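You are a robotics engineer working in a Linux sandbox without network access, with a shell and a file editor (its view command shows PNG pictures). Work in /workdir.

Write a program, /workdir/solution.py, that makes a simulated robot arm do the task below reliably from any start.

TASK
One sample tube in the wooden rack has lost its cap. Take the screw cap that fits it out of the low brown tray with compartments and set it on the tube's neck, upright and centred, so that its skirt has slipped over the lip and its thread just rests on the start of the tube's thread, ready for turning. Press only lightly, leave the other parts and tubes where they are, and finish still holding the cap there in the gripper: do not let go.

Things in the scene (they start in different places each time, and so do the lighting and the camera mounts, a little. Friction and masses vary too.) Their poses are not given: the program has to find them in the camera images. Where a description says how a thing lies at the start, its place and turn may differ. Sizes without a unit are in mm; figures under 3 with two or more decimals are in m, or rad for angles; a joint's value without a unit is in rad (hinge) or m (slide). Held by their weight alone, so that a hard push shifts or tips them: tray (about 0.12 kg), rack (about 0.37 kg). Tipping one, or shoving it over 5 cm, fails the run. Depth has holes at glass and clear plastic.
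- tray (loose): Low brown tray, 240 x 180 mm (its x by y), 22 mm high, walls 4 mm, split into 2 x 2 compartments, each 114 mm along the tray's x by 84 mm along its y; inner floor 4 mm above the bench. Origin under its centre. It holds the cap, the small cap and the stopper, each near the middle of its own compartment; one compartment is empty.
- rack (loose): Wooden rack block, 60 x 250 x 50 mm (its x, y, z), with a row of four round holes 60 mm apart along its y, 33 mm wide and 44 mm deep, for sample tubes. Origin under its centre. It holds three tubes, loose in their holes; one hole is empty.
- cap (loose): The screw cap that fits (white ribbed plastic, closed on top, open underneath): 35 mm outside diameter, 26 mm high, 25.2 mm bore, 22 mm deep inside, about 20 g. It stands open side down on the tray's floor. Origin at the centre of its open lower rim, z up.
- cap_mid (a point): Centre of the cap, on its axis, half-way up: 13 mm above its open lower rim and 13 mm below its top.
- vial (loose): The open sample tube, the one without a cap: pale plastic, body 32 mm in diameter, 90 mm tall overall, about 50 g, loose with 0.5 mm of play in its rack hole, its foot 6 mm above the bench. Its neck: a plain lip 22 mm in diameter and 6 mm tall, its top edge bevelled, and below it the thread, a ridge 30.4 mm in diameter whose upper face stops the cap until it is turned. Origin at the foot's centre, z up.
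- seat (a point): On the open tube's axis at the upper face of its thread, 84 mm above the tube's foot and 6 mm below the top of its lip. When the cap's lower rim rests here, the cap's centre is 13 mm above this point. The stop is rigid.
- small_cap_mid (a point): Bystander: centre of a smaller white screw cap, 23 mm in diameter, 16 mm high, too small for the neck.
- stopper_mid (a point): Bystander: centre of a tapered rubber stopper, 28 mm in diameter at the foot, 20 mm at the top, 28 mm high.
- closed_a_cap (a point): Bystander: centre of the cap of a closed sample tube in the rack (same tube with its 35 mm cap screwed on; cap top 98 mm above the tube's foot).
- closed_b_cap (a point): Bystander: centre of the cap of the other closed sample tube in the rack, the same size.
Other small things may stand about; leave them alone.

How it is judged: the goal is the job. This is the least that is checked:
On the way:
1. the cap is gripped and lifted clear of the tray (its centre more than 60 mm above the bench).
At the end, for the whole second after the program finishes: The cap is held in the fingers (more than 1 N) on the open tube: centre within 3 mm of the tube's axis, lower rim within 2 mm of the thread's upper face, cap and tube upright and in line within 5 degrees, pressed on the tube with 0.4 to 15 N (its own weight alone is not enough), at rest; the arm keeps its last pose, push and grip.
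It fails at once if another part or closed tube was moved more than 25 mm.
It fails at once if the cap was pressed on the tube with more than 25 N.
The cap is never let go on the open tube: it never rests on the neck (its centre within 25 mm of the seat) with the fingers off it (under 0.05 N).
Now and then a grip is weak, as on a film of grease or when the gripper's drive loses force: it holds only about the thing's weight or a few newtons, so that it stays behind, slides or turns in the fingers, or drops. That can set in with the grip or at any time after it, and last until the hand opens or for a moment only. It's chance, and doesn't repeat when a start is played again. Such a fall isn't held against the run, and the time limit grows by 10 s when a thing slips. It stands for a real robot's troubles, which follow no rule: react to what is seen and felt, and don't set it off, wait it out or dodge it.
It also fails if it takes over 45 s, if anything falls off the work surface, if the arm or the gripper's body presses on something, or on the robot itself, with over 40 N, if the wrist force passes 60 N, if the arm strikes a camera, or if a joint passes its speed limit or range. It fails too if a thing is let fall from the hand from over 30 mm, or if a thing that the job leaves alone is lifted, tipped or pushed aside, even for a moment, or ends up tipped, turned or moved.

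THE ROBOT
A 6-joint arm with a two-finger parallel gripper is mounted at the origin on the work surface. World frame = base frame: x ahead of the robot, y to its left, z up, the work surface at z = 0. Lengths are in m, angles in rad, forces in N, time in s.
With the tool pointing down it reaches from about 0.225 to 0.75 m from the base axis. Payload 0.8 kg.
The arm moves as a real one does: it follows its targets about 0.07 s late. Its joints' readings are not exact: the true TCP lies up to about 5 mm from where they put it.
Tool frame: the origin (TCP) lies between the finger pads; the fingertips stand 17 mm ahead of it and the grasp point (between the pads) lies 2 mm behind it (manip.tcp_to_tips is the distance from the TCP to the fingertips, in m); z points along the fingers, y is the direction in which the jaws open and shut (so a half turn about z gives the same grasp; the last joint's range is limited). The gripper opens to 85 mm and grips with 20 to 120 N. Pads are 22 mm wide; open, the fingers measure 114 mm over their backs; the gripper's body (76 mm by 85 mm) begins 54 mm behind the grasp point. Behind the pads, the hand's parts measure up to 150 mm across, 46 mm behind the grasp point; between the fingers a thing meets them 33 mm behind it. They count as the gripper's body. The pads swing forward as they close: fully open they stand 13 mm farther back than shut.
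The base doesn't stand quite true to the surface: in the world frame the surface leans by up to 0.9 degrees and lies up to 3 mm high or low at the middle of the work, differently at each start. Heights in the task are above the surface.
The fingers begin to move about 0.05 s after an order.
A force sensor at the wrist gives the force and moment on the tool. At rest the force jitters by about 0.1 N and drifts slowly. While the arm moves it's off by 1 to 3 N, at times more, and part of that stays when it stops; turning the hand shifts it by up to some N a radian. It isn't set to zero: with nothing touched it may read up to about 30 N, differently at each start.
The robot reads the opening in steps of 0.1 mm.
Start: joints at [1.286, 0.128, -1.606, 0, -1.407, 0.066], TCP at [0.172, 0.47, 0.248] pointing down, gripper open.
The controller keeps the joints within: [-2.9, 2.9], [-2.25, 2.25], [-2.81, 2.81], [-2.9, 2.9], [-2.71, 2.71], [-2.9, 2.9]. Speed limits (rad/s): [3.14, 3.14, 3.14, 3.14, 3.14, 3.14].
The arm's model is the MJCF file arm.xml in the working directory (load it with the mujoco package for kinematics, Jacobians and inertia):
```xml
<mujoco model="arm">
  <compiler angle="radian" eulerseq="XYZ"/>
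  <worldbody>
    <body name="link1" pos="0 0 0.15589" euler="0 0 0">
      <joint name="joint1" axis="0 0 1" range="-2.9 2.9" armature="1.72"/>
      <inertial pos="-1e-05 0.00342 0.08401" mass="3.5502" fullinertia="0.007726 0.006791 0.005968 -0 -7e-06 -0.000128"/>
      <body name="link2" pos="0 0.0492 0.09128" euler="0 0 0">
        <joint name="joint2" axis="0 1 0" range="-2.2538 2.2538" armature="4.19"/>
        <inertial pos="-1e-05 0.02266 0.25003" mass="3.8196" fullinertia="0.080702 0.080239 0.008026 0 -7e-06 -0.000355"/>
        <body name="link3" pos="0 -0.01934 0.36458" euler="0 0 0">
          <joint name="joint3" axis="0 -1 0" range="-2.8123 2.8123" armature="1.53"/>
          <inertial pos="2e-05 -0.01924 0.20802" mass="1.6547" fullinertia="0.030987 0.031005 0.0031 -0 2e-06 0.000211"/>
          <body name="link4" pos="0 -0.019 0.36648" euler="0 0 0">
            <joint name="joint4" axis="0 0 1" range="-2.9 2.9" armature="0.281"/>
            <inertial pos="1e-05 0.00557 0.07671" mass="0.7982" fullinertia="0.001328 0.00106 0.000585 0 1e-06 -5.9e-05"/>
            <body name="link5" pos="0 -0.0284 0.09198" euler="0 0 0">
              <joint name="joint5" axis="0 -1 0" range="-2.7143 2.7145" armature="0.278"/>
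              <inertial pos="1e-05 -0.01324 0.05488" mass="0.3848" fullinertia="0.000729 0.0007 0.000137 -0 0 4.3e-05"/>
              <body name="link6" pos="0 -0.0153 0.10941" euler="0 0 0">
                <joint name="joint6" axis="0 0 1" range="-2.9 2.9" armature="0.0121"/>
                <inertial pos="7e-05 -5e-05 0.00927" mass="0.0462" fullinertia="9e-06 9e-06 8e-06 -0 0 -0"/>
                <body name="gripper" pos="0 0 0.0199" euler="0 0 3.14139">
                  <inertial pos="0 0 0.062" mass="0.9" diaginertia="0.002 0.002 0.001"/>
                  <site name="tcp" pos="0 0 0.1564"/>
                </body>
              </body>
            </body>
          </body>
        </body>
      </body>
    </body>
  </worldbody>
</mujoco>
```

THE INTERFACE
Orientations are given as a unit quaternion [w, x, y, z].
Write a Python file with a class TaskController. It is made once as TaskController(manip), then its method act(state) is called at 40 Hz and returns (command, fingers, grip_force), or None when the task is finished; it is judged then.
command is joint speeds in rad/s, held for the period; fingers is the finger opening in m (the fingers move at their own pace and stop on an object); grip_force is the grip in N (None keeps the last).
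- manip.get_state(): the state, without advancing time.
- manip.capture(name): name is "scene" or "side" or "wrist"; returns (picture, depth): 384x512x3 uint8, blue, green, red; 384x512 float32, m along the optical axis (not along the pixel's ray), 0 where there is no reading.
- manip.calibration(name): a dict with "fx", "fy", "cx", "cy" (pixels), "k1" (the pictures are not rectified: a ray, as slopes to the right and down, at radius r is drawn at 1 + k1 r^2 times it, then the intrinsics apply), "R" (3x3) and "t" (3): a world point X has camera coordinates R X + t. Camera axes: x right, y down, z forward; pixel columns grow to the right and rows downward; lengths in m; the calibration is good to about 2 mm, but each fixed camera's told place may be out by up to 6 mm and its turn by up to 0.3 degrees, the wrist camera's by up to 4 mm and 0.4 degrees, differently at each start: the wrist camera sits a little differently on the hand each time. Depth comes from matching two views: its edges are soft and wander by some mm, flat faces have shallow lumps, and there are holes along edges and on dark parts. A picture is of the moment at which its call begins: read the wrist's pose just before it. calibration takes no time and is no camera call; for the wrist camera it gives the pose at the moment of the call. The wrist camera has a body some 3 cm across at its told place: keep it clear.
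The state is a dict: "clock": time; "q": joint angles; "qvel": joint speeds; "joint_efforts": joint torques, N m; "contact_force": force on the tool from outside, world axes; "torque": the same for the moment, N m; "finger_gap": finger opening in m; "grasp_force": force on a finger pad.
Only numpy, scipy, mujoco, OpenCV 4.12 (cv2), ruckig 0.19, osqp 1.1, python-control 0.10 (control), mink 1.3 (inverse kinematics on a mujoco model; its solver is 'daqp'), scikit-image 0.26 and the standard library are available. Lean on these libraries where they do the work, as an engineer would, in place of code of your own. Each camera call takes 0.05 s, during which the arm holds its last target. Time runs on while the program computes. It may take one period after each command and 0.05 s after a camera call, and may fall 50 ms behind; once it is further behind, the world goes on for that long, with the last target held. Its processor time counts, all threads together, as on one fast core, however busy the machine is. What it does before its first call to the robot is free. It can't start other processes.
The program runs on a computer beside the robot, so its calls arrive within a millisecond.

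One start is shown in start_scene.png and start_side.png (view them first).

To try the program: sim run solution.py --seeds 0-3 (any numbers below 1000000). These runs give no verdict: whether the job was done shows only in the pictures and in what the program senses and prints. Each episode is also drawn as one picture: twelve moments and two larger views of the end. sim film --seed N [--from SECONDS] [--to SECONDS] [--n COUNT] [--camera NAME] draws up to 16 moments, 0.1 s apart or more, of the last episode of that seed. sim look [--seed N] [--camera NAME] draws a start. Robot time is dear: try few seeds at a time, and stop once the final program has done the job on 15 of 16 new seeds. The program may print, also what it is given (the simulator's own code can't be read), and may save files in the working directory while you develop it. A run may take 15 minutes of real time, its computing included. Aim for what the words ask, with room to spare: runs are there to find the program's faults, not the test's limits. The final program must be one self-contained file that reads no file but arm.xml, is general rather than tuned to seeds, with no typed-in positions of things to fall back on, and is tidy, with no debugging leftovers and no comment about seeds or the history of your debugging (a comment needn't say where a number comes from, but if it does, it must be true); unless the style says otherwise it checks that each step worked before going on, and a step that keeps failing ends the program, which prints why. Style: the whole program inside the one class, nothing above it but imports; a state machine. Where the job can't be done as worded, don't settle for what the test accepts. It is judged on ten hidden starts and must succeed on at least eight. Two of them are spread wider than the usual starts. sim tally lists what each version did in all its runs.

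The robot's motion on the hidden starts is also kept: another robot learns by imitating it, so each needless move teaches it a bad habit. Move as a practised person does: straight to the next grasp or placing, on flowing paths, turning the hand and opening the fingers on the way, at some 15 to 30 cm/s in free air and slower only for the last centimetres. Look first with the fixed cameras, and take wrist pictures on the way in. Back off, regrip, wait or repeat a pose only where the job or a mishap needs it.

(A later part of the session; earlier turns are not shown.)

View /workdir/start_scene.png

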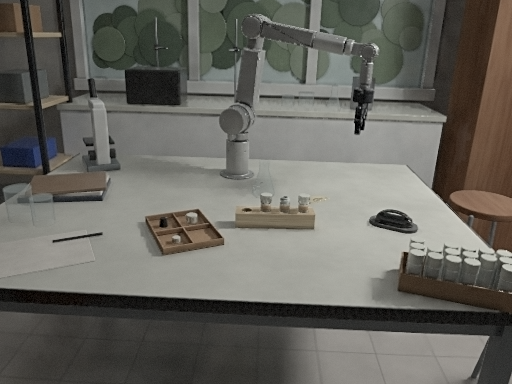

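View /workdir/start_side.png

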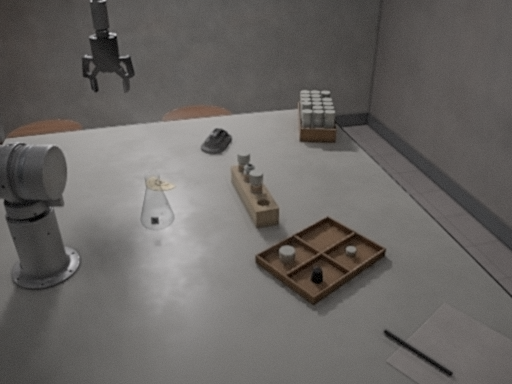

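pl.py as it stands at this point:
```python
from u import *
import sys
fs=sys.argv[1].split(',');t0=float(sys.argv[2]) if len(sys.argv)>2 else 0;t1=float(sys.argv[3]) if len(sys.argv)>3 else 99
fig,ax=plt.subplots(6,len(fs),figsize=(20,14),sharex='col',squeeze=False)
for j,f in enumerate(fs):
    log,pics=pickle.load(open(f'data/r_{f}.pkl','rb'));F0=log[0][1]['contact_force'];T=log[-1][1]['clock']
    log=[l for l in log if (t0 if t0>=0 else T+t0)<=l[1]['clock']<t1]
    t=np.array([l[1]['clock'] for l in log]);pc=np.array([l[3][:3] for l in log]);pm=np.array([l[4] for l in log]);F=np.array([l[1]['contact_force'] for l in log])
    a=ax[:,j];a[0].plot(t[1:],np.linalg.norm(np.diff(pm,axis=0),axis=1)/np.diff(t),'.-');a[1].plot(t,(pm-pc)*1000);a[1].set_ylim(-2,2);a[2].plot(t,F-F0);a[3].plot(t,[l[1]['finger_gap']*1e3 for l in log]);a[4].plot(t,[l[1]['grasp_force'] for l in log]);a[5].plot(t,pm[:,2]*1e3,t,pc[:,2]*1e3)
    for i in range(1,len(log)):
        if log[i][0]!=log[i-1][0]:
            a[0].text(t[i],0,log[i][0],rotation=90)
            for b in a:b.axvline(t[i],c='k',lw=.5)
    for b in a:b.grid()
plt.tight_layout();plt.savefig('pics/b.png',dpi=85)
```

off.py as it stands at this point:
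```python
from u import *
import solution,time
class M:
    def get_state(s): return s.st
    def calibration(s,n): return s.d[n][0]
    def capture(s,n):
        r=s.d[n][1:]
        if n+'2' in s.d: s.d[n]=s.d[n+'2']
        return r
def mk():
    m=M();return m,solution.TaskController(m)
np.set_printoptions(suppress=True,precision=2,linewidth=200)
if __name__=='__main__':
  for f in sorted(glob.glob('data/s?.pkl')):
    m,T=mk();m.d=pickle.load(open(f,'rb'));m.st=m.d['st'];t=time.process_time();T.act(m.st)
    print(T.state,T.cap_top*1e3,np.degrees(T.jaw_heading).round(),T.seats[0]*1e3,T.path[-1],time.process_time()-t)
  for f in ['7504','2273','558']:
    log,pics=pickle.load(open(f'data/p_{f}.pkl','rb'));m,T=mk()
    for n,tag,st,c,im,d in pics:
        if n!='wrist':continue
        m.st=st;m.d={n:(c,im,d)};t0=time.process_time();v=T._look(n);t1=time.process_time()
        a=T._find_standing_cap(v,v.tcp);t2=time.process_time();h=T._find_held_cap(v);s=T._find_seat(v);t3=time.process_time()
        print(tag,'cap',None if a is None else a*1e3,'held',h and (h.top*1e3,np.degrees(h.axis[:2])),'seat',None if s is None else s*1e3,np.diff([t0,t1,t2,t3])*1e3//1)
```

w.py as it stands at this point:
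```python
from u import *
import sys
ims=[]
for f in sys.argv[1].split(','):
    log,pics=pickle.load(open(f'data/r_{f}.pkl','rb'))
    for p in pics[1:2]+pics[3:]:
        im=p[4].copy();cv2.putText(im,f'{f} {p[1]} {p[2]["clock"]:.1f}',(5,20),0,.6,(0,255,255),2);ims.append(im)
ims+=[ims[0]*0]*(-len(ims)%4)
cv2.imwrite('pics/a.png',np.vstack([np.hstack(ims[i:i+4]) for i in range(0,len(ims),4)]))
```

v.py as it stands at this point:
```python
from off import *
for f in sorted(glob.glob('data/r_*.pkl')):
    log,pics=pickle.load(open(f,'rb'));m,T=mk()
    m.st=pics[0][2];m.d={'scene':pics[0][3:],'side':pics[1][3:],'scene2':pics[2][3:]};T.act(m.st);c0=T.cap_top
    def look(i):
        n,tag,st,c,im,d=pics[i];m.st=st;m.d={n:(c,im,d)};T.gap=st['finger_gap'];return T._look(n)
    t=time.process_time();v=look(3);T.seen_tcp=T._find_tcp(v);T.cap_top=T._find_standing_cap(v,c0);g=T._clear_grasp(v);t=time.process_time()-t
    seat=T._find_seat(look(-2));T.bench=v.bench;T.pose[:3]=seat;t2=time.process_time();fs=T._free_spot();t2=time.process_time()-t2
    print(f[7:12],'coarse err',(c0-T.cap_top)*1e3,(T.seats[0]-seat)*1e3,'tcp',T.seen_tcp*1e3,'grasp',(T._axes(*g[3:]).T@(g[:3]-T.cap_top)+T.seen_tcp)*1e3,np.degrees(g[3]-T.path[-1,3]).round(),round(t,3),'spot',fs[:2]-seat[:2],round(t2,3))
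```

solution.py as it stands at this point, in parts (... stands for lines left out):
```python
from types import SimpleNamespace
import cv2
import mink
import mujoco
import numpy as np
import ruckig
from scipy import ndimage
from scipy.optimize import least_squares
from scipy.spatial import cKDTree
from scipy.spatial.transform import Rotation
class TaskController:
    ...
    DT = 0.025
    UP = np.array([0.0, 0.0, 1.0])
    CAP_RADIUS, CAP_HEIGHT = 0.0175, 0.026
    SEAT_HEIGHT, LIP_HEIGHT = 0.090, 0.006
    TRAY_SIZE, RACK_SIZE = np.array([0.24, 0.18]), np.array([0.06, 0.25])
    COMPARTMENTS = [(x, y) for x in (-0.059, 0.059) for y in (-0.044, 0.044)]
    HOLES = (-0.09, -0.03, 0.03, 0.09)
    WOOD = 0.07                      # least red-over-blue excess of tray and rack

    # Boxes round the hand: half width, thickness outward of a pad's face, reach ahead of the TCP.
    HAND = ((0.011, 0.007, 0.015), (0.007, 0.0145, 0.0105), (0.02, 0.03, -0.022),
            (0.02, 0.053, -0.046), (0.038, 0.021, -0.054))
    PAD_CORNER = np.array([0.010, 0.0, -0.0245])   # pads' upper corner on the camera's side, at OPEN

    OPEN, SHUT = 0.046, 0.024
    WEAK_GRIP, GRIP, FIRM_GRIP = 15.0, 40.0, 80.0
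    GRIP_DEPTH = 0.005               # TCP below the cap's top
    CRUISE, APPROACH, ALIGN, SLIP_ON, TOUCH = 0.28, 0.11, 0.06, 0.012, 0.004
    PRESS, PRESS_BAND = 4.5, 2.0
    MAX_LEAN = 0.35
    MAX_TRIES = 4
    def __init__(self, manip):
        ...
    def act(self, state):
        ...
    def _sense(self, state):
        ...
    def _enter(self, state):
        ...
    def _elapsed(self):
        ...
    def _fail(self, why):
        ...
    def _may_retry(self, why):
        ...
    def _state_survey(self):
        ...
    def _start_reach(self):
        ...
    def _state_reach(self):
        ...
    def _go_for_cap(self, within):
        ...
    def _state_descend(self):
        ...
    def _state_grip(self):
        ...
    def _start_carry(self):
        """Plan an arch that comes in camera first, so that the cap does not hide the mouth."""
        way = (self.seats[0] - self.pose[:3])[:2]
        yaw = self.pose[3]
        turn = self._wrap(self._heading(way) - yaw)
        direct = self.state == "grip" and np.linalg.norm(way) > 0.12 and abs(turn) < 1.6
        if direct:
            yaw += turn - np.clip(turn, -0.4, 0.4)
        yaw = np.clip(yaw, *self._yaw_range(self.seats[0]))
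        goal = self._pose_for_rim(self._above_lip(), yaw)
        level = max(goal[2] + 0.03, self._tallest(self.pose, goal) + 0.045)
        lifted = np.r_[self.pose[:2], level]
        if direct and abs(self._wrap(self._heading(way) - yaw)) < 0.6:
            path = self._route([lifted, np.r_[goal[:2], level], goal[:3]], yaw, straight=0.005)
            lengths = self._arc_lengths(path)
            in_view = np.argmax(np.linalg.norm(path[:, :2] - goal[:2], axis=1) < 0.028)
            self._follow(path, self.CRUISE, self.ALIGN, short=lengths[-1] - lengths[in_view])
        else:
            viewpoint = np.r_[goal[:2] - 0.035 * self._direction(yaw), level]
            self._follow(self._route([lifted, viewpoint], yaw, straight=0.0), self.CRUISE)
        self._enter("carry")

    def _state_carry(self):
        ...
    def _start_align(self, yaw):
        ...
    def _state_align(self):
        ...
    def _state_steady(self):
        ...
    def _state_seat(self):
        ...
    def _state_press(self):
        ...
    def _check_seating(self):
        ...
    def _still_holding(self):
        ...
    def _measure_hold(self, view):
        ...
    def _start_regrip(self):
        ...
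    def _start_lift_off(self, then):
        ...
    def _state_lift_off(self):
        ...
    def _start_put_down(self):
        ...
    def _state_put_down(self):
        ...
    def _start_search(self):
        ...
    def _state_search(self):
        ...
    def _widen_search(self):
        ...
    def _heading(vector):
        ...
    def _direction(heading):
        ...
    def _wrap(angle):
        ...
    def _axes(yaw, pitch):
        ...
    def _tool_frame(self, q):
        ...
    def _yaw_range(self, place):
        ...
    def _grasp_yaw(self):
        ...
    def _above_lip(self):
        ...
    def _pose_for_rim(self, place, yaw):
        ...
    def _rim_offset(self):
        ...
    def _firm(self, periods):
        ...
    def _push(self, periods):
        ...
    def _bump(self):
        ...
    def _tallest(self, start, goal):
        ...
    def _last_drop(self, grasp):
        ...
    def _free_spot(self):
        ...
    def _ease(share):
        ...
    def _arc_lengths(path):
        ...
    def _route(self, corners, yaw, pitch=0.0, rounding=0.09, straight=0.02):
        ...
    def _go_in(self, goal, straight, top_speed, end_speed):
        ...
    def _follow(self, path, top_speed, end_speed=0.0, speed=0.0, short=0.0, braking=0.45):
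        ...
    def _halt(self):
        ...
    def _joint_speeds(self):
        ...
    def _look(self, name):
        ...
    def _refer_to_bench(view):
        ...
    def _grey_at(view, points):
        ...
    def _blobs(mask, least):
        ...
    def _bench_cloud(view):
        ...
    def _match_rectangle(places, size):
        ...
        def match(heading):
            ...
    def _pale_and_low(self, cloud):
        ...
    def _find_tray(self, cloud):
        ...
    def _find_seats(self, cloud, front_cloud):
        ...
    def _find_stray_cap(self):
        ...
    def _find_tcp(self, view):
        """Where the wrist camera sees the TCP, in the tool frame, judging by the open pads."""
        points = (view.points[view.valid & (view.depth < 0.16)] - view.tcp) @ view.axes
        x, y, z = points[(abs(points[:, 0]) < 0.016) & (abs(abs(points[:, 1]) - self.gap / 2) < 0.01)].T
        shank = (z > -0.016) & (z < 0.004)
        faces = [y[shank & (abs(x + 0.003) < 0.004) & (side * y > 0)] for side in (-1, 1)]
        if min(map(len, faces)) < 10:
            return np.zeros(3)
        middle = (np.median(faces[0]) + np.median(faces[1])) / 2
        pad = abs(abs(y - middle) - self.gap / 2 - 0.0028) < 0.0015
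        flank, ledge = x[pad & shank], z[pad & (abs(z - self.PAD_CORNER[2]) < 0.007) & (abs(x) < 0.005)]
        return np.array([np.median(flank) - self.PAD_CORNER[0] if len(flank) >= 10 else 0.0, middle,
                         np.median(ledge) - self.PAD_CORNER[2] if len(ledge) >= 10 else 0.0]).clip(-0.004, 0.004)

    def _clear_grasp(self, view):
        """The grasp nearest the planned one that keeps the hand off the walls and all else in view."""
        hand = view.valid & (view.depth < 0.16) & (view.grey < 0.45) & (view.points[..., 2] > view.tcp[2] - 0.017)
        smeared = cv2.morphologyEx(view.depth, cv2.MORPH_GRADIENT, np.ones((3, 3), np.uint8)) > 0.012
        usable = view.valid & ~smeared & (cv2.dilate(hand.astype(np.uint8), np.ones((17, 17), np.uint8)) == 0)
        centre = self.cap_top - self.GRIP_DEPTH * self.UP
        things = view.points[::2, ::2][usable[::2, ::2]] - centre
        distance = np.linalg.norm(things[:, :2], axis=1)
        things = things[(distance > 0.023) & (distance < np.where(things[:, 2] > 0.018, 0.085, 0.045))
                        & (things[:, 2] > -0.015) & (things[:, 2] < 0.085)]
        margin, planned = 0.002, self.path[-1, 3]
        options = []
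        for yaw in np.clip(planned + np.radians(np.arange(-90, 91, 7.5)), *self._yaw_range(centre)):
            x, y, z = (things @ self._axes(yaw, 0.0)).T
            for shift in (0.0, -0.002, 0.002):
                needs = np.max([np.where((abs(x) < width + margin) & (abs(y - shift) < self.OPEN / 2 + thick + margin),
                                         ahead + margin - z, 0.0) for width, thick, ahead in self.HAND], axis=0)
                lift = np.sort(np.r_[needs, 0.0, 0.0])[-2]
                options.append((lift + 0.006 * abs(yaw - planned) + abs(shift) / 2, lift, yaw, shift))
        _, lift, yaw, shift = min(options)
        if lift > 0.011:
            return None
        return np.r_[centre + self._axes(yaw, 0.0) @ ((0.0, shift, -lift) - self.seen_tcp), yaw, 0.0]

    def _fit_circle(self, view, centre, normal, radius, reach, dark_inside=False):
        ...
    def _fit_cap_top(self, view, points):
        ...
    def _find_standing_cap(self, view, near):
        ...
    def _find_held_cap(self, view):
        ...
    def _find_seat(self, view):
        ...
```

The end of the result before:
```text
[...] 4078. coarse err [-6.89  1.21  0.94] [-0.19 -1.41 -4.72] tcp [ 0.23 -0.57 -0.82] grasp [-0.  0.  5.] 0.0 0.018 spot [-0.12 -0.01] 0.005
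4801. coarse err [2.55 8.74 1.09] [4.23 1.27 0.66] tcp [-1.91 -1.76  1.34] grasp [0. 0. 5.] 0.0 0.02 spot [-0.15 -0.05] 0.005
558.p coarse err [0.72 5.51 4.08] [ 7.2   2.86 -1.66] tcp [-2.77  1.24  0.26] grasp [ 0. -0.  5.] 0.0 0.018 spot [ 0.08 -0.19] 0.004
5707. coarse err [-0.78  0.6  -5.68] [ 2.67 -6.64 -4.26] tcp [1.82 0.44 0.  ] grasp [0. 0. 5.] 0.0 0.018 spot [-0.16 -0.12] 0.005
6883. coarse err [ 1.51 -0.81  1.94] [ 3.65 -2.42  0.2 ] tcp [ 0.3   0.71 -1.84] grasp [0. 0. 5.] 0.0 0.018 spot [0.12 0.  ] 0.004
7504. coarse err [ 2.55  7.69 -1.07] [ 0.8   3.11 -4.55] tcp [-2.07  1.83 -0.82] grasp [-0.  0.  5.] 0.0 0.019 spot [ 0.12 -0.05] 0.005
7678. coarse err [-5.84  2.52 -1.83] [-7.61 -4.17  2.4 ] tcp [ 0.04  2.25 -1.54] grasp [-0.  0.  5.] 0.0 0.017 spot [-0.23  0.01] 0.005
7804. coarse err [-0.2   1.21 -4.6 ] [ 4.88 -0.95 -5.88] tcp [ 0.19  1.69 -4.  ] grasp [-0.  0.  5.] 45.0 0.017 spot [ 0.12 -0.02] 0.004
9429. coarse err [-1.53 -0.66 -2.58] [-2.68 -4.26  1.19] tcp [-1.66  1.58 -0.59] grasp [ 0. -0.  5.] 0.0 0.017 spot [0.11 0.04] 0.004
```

```bash
cd /workdir; python3 - <<'E'
s=open('solution.py').read()
i=s.index("        pad = abs(abs(y - middle)");j=s.index("    def _clear_grasp")
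s=s[:i]+'''        pad = abs(abs(y - middle) - self.gap / 2 - 0.0025) < 0.0015
        flank = np.median(x[pad & shank]) if np.sum(pad & shank) >= 10 else self.PAD_CORNER[0]
        ledge = z[pad & (abs(z - self.PAD_CORNER[2]) < 0.007) & (abs(x - flank + 0.009) < 0.006)]
        corner = np.array([flank, middle, np.median(ledge) if len(ledge) >= 10 else self.PAD_CORNER[2]])
        return np.clip(corner - self.PAD_CORNER, -0.005, 0.005)

'''+s[j:]
s=s.replace("axis=1) < 0.028)","axis=1) < 0.031)").replace("[0.010, 0.0, -0.0245]","[0.010, 0.0, -0.024]")
open('solution.py','w').write(s)
E
cat > faults.py <<'E'

Logged = TaskController
class TaskController(Logged):
    F={7504:'drop',2273:'aim',558:'weakcarry',6883:'weakpress',16988:'blip',3490:'wrong',4078:'drop2'}
    fault=None;used=False;on=False;n=0
    def act(s,st):
        if s.fault is None:
            s.fault=s.F.get(int(abs(st['contact_force'][0]*1000)),'');print('FAULT',s.fault)
        st=dict(st);f=s.fault
        if not s.used and s.log:
            if (f=='weakcarry' and s.state=='carry' and s._elapsed()>1.9) or (f=='weakpress' and s.state=='press') or (f=='blip' and s.state=='align' and s._elapsed()>.4) or (f=='drop' and s.state=='carry' and s._elapsed()>1.1) or (f=='drop2' and s.state=='carry' and s._elapsed()>1.3):
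                s.used=s.on=True
            if f=='wrong' and s.state=='reach': s.used=True; s.seats[0],s.seats[1]=s.seats[1],s.seats[0]
        if s.on:
            s.n+=1
            if s.fingers>.04 or (f in('blip','drop','drop2') and s.n>6): s.on=False
            elif 'drop' not in f: st['grasp_force']=2.
        r=super().act(st)
        if r and s.on and 'drop' in f: r=(r[0],.038,r[2])
        return r
    def _find_seat(s,v):
        r=super()._find_seat(v)
        if s.fault=='aim' and not s.used: s.used=True; r=r+[.005,0,0]
        return r
E
cat solution.py devtail.py faults.py > dev.py; sim run dev.py --seeds 0-7 | grep -v drawn; sim tally | tail -2
```

```text
seed 0: ran (9.5 s, 0.05 s of it while the program computed)
  peaks (forces smoothed over 0.04 s; joint_speed as a share of its limit): {'wrist_N': 4.49, 'joint_speed': 0.25}
  printed:
    FAULT drop
    5.7 s: the cap slipped out of the fingers; trying again
    6.1 s: no upright cap in sight; trying again
    7.3 s: no upright cap in sight; trying again
    7.8 s: no upright cap in sight; trying again
    8.2 s: giving up: no upright cap in sight
    data/r_7504.pkl reach@0.0 descend@3.2 grip@4.1 carry@4.2 search@5.7 reach@6.1 search@7.3 search@7.8 failed@8.2
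seed 1: ran (15.98 s, 0.06 s of it while the program computed)
  peaks (forces smoothed over 0.04 s; joint_speed as a share of its limit): {'wrist_N': 5.18, 'joint_speed': 0.26}
  printed:
    FAULT aim
    8.3 s: the cap does not sit on the thread; trying again
    13.7 s: cap held on the tube: 0.3 mm off its axis, rim +0.3 mm from the thread, tilt 0.8 deg, push 2.0 N
    data/r_2273.pkl reach@0.0 descend@3.7 grip@4.5 carry@4.7 align@6.8 seat@7.7 press@8.0 lift_off@8.3 carry@8.7 align@9.5 seat@10.7 press@11.7 done@13.7
    after: Fz 2.0..2.3 Fxy [-0.1  0.2] grip 20.2 hold [ 0.2  0.3 -7.2] weak 0
seed 2: ran (18.38 s, 0.06 s of it while the program computed)
  peaks (forces smoothed over 0.04 s; joint_speed as a share of its limit): {'wrist_N': 5.37, 'joint_speed': 0.26}
  printed:
    FAULT weakcarry
    6.8 s: the grip has gone weak; trying again
    10.0 s: the grip has gone weak; trying again
    16.1 s: cap held on the tube: 0.6 mm off its axis, rim -0.0 mm from the thread, tilt 0.7 deg, push 2.9 N
    data/r_558.pkl reach@0.0 descend@3.5 grip@4.4 carry@4.6 put_down@6.8 search@8.6 descend@9.0 grip@9.3 carry@9.5 put_down@10.0 search@11.4 descend@11.8 grip@12.1 carry@12.3 align@13.8 seat@14.7 press@15.7 done@16.1
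    after: Fz 3.7..5.6 Fxy [-0.6 -0.2] grip 40.1 hold [-0.1  0.1 -4. ] weak 150
seed 3: ran (18.25 s, 0.05 s of it while the program computed)
  peaks (forces smoothed over 0.04 s; joint_speed as a share of its limit): {'wrist_N': 7.04, 'joint_speed': 0.3}
  printed:
    FAULT weakpress
    9.2 s: the grip has gone weak; trying again
    15.9 s: cap held on the tube: 0.4 mm off its axis, rim +0.0 mm from the thread, tilt 0.8 deg, push 3.7 N
    data/r_6883.pkl reach@0.0 descend@3.3 grip@4.2 carry@4.4 align@6.8 seat@7.8 press@8.8 lift_off@9.2 put_down@9.6 search@11.2 descend@11.6 grip@11.8 carry@12.0 align@13.4 seat@14.6 press@15.6 done@15.9
    after: Fz 4.5..5.8 Fxy [-1.  -0.1] grip 40.2 hold [ 0.7  0.  -3.9] weak 90
seed 4: ran (12.07 s, 0.05 s of it while the program computed)
  peaks (forces smoothed over 0.04 s; joint_speed as a share of its limit): {'wrist_N': 5.31, 'joint_speed': 0.23}
  printed:
    FAULT blip
    9.8 s: cap held on the tube: 0.1 mm off its axis, rim -0.4 mm from the thread, tilt 0.7 deg, push 3.0 N
    data/r_16988.pkl reach@0.0 descend@3.5 grip@4.3 carry@4.5 align@6.9 steady@7.3 align@7.5 seat@8.2 press@9.3 done@9.8
    after: Fz 3.8..5.8 Fxy [-0.4  0.2] grip 79.7 hold [ 0.4 -0.1 -4. ] weak 6
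seed 5: ran (12.45 s, 0.05 s of it while the program computed)
  peaks (forces smoothed over 0.04 s; joint_speed as a share of its limit): {'wrist_N': 5.41, 'joint_speed': 0.24}
  printed:
    FAULT wrong
    3.4 s: no room for the fingers beside the cap; trying again
    6.8 s: the open tube is not where it was expected; trying again
    10.1 s: cap held on the tube: 0.5 mm off its axis, rim -0.1 mm from the thread, tilt 0.6 deg, push 3.1 N
    data/r_3490.pkl reach@0.0 search@3.4 descend@3.8 grip@4.9 carry@5.1 carry@6.8 align@7.6 seat@8.7 press@9.8 done@10.1
    after: Fz 4.4..5.6 Fxy [-1. -0.] grip 40.2 hold [ 0.2  0.2 -4.5] weak 0
seed 6: ran (5.97 s, 0.05 s of it while the program computed)
  peaks (forces smoothed over 0.04 s; joint_speed as a share of its limit): {'wrist_N': 1.15, 'joint_speed': 0.24}
  printed:
    FAULT 
    3.4 s: no room for the fingers beside the cap; trying again
    3.8 s: no room for the fingers beside the cap; trying again
    4.2 s: no room for the fingers beside the cap; trying again
    4.6 s: giving up: no room for the fingers beside the cap
    data/r_7804.pkl reach@0.0 search@3.4 search@3.8 search@4.2 failed@4.6
seed 7: ran (20.7 s)
  peaks (forces smoothed over 0.04 s; joint_speed as a share of its limit): {'wrist_N': 6.08, 'joint_speed': 0.27}
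  printed:
    FAULT drop2
    5.2 s: the cap slipped out of the fingers; trying again
    8.8 s: the cap slipped out of the fingers; trying again
    9.2 s: no upright cap in sight; trying again
    12.1 s: the grip has gone weak; trying again
    18.4 s: cap held on the tube: 0.2 mm off its axis, rim +0.1 mm from the thread, tilt 0.8 deg, push 3.1 N
    data/r_4078.pkl reach@0.0 descend@3.6 grip@4.5 carry@4.7 search@5.2 descend@5.6 grip@7.0 carry@7.2 search@8.8 reach@9.2 descend@10.3 grip@11.3 carry@11.5 put_down@12.1 search@13.6 descend@14.0 grip@14.3 carry@14.5 align@16.1 seat@17.0 press@18.0 done@18.4
    after: Fz 3.8..5.9 Fxy [-0.9 -0.2] grip 40.0 hold [-0.2 -0.1 -4. ] weak 90
8 run
version 5, dev.py: 8 runs, on seeds 0-7; peak wrist force 7 N, highest fall 102 mm, largest shift of a thing to be left alone 0 mm
The program as it stands hasn't run.
```

```bash
cd /workdir; python3 pl.py 2273,558,4078 4; python3 w.py 7504,7804; cp pics/a.png pics/f.png; cat > v.py <<'E'
from off import *
import inspect,textwrap
src=textwrap.dedent(inspect.getsource(solution.TaskController._clear_grasp)).replace("options = []","options = []; self.things=things; self.options=options")
ns=dict(vars(solution));exec(src,ns)
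fig,ax=plt.subplots(2,3,figsize=(21,13));k=0
for f,idx in(('7804',(3,4,5,6)),('3490',(3,4))):
    log,pics=pickle.load(open(f'data/r_{f}.pkl','rb'));m,T=mk()
    m.st=pics[0][2];m.d={'scene':pics[0][3:],'side':pics[1][3:],'scene2':pics[2][3:]};T.act(m.st);c0=T.cap_top
    for i in idx:
        n,tag,st,c,im,d=pics[i];m.st=st;m.d={n:(c,im,d)};T.gap=st['finger_gap'];v=T._look(n)
        T.seen_tcp=T._find_tcp(v);T.cap_top=T._find_standing_cap(v,c0);g=ns['_clear_grasp'](T,v);print(T.seen_tcp*1e3,np.array(min(T.options))*1e3,T.path[-1,3])
        q=T.things@v.axes*1e3;a=ax.flat[k];k+=1;plt.colorbar(a.scatter(q[:,1],q[:,0],c=-q[:,2],s=14,cmap='turbo'));a.set_aspect(1)
plt.tight_layout();plt.savefig('pics/a.png',dpi=70)
E
python3 v.py; mkdir -p keep; cp data/r_7804.pkl keep/wall.pkl; cp data/r_7504.pkl keep/drop.pkl;  cp data/r_4078.pkl keep/drop2.pkl
```

View /workdir/pics/f.png

View /workdir/pics/a.png

View /workdir/pics/b.png

```text
[ 0.    1.71 -1.89] [ 21.05  12.42 -80.59   0.  ] 1.3593033206462897
[ 0.17  1.72 -2.03] [ 27.22  18.58 -80.59   0.  ] 1.3593033206462897
[ 0.2   1.63 -1.94] [ 26.29  17.65 -80.59   0.  ] 1.3593033206462897
[ 0.04  1.75 -2.04] [ 25.01  16.37 -80.59   0.  ] 1.3593033206462897
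[2.82 1.43 2.9 ] [  37.12   30.05 1279.42    0.  ] 0.10132096529007217
[2.92 1.32 2.9 ] [  0.     0.   101.32   0.  ] 0.10132096529007217
```

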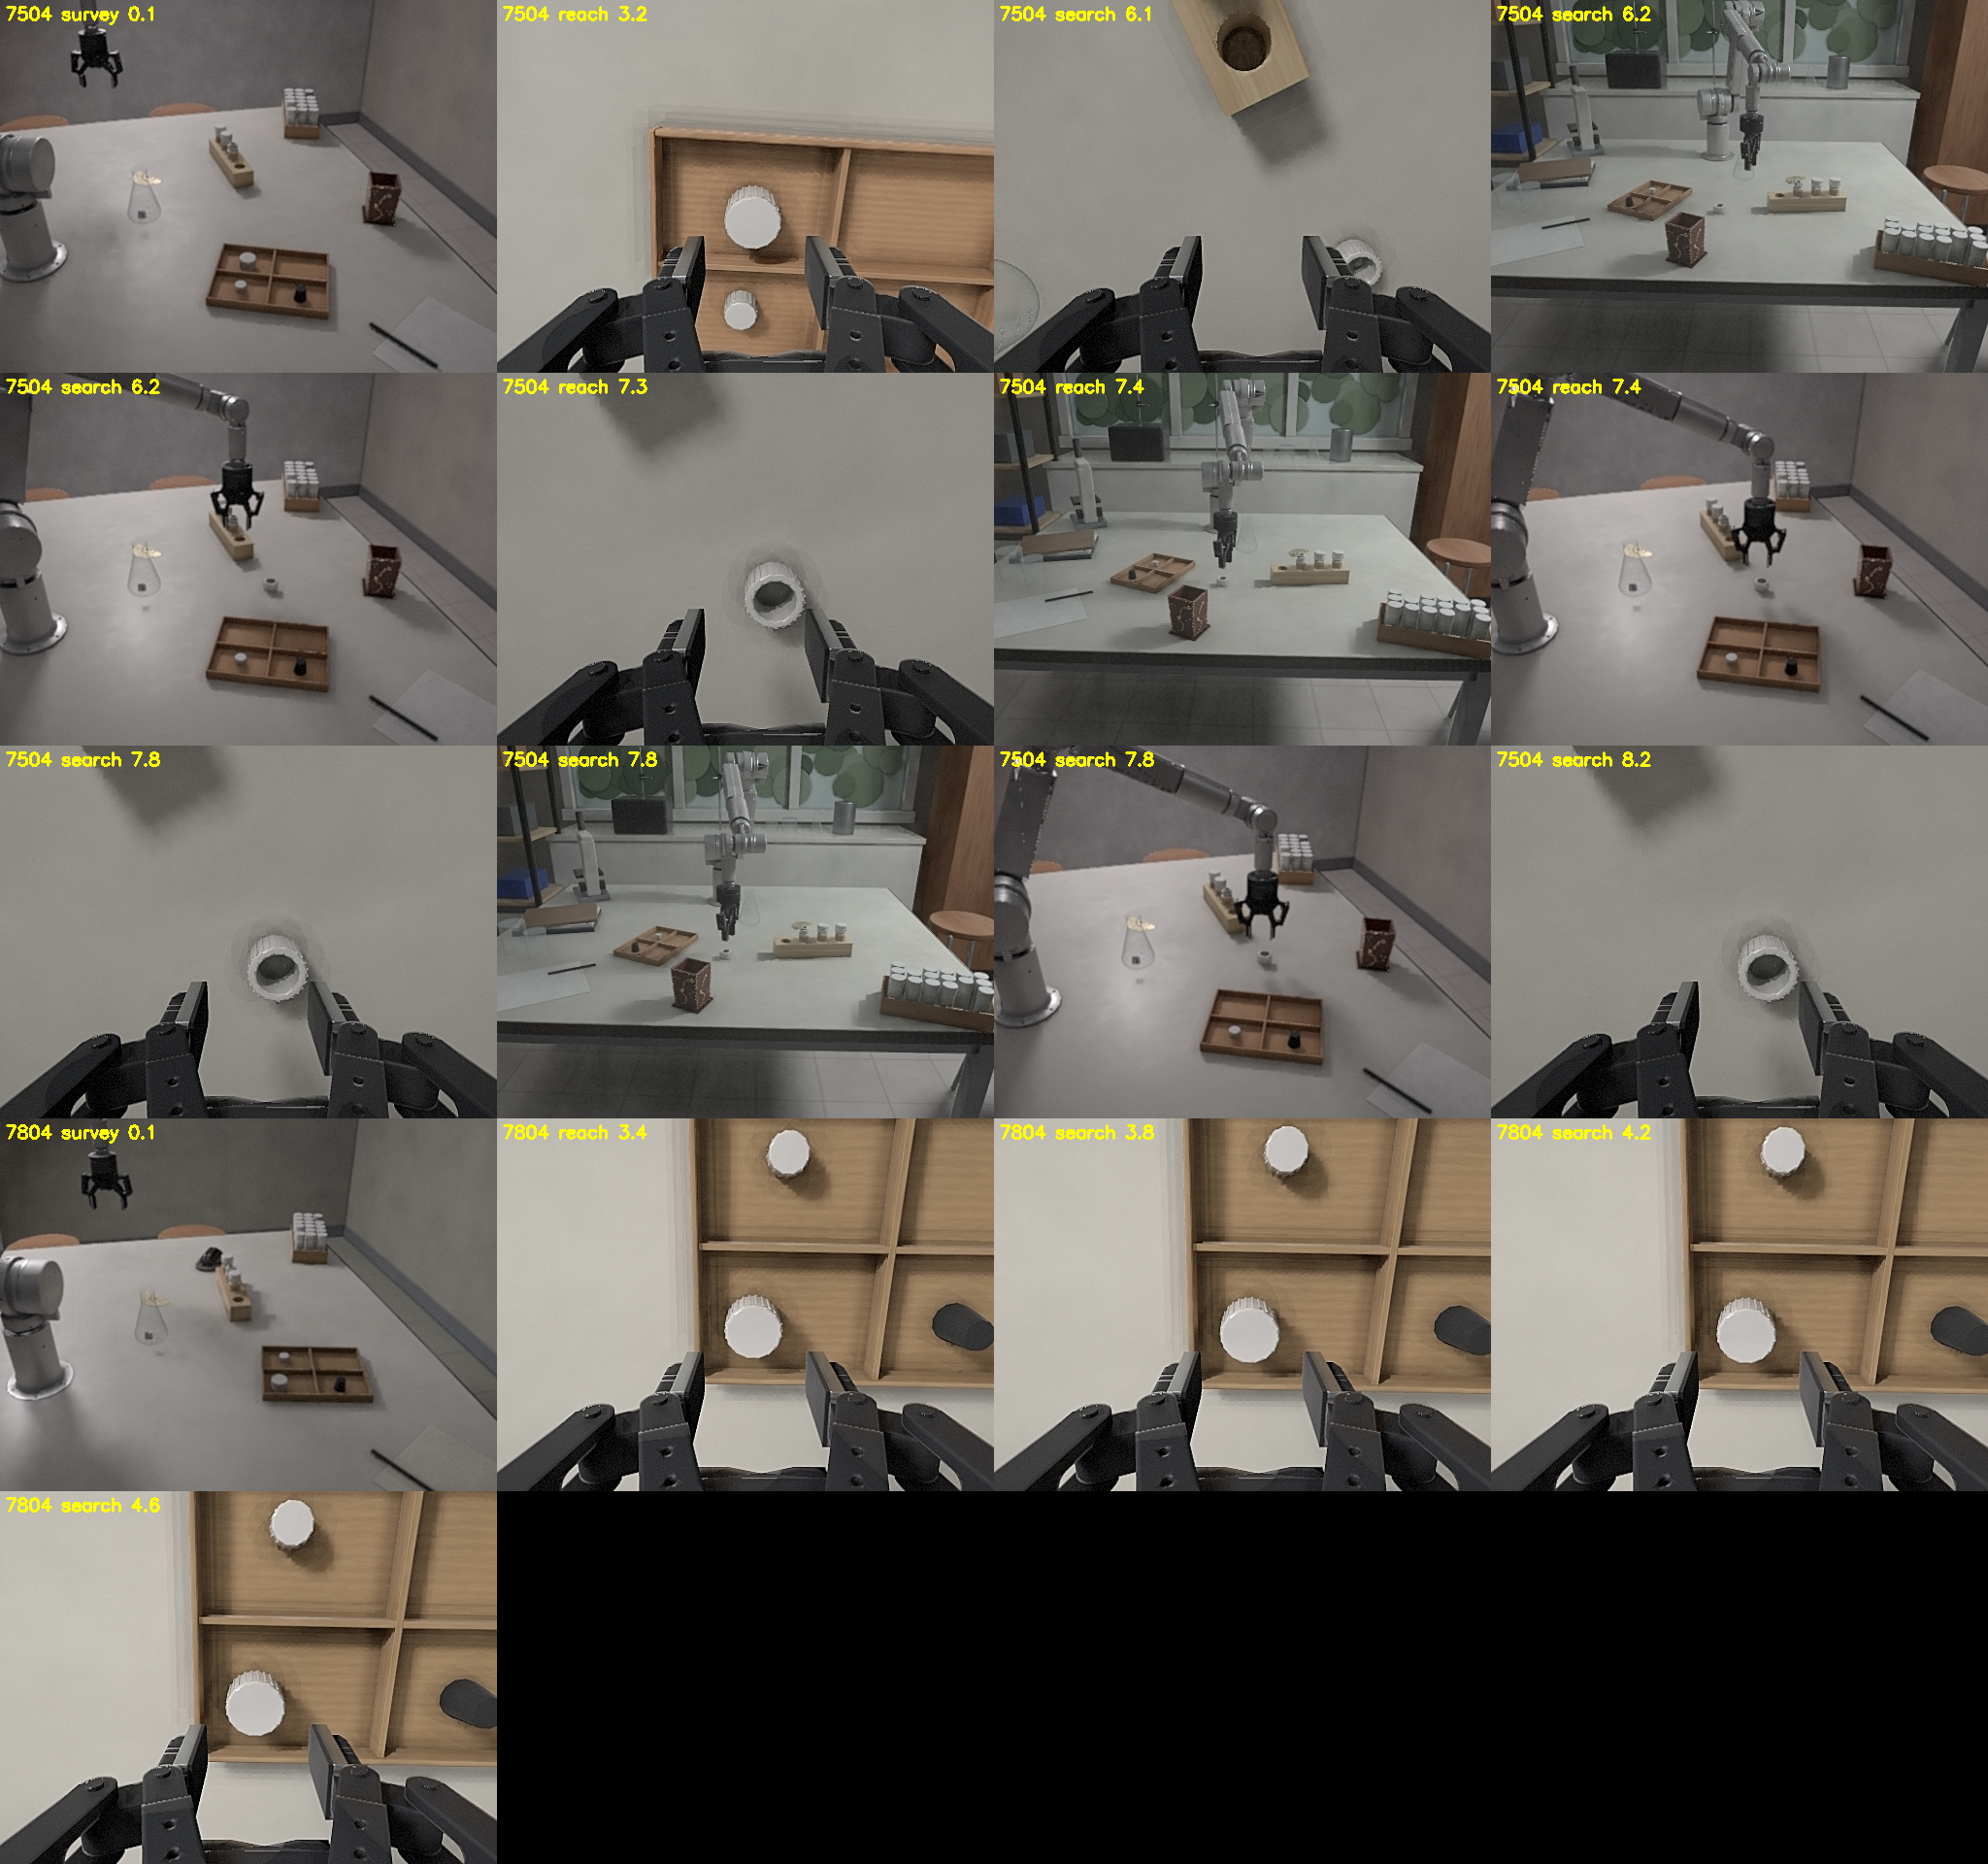

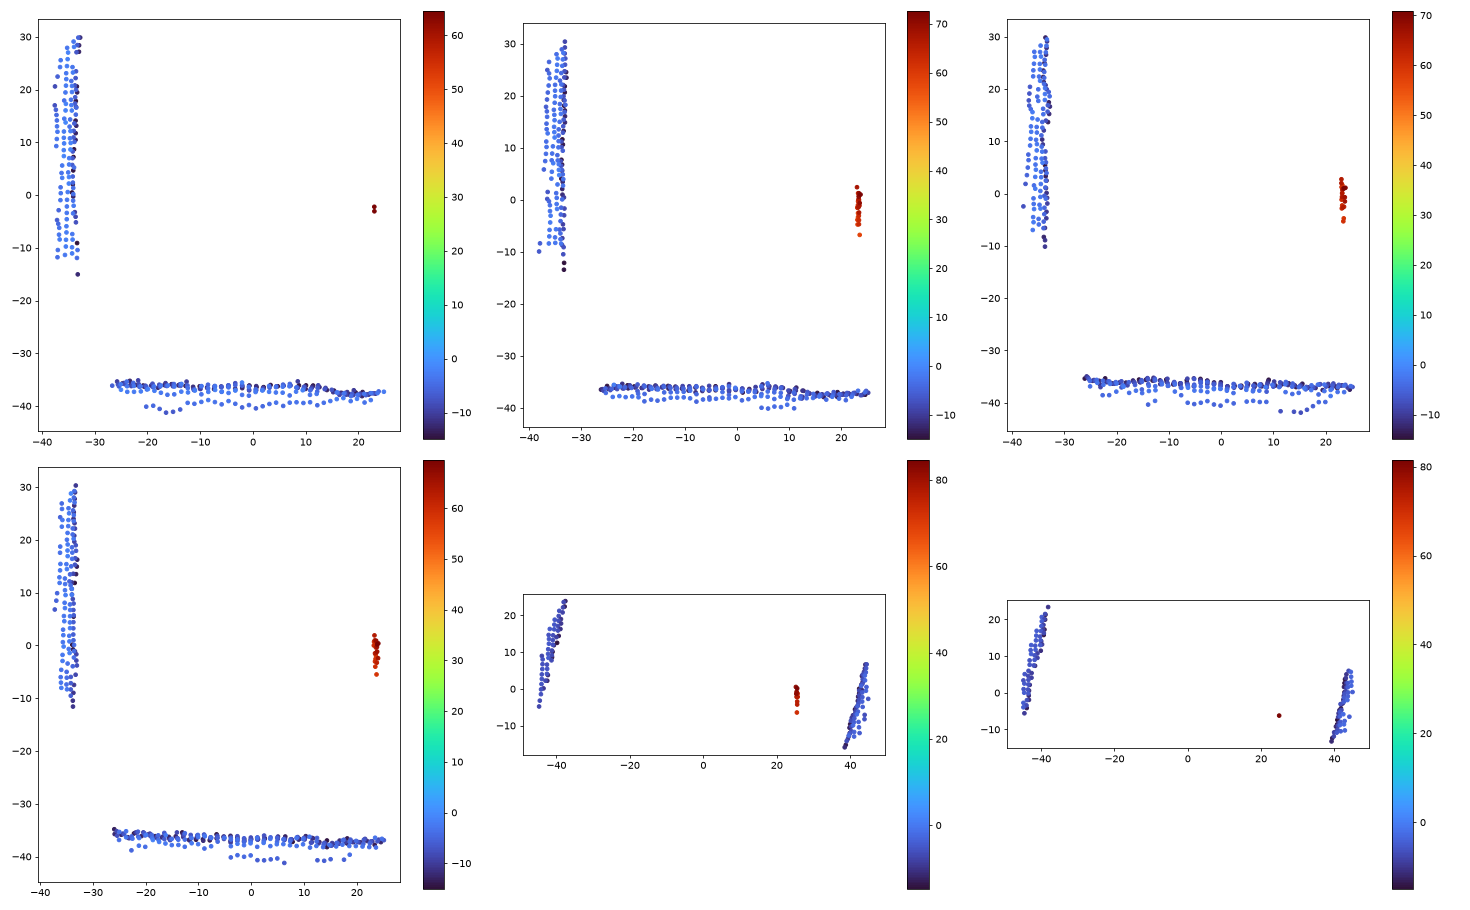

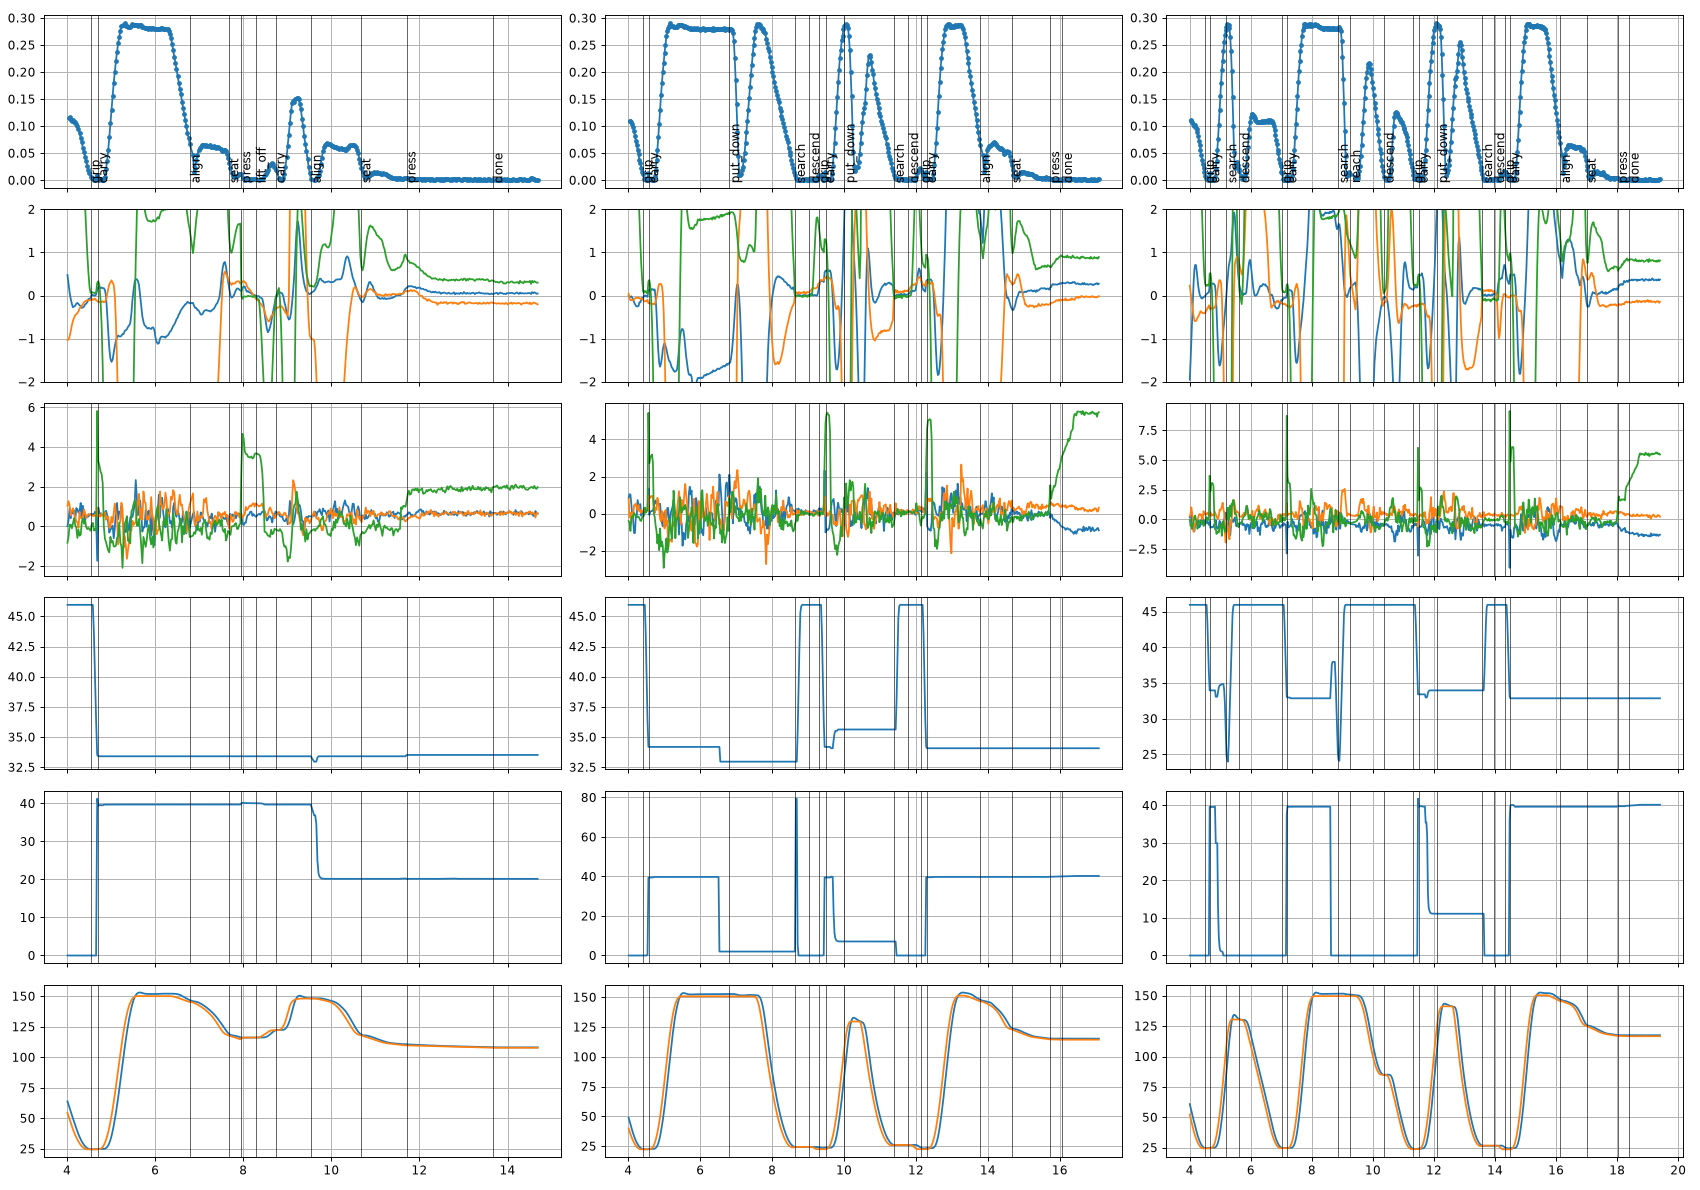

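```bash
cd /workdir; cat > v.py <<'E'
from off import *
fig,ax=plt.subplots(4,4,figsize=(20,20))
for a,f in zip(ax.flat,sorted(glob.glob('data/r_*.pkl'))):
    log,pics=pickle.load(open(f,'rb'));m,T=mk()
    m.st=pics[0][2];m.d={'scene':pics[0][3:],'side':pics[1][3:],'scene2':pics[2][3:]}
    C=[T._bench_cloud(T._look(n)) for n in('scene','side','scene')];S=np.vstack(C)
    sc,h,c=T._match_rectangle(S[(S[:,3]>.07)&(S[:,2]<.03),:2],T.TRAY_SIZE+.016)
    for P,col in zip(C,'rbr'):
        k=(P[:,3]>.07)&(P[:,2]<.03);a.plot(P[k,0],P[k,1],col+'.',ms=1.5)
    p=T._pale_and_low(S);a.plot(p[:,0],p[:,1],'g.',ms=3)
    b=cv2.boxPoints((tuple(c),(.24,.18),np.degrees(h)));a.fill(*b.T,fill=False);a.set_xlim(c[0]-.22,c[0]+.22);a.set_ylim(c[1]-.22,c[1]+.22);a.set_title('%s %.2f'%(f,sc))
plt.tight_layout();plt.savefig('pics/a.png',dpi=80)
E
python3 v.py
```

View /workdir/pics/a.png

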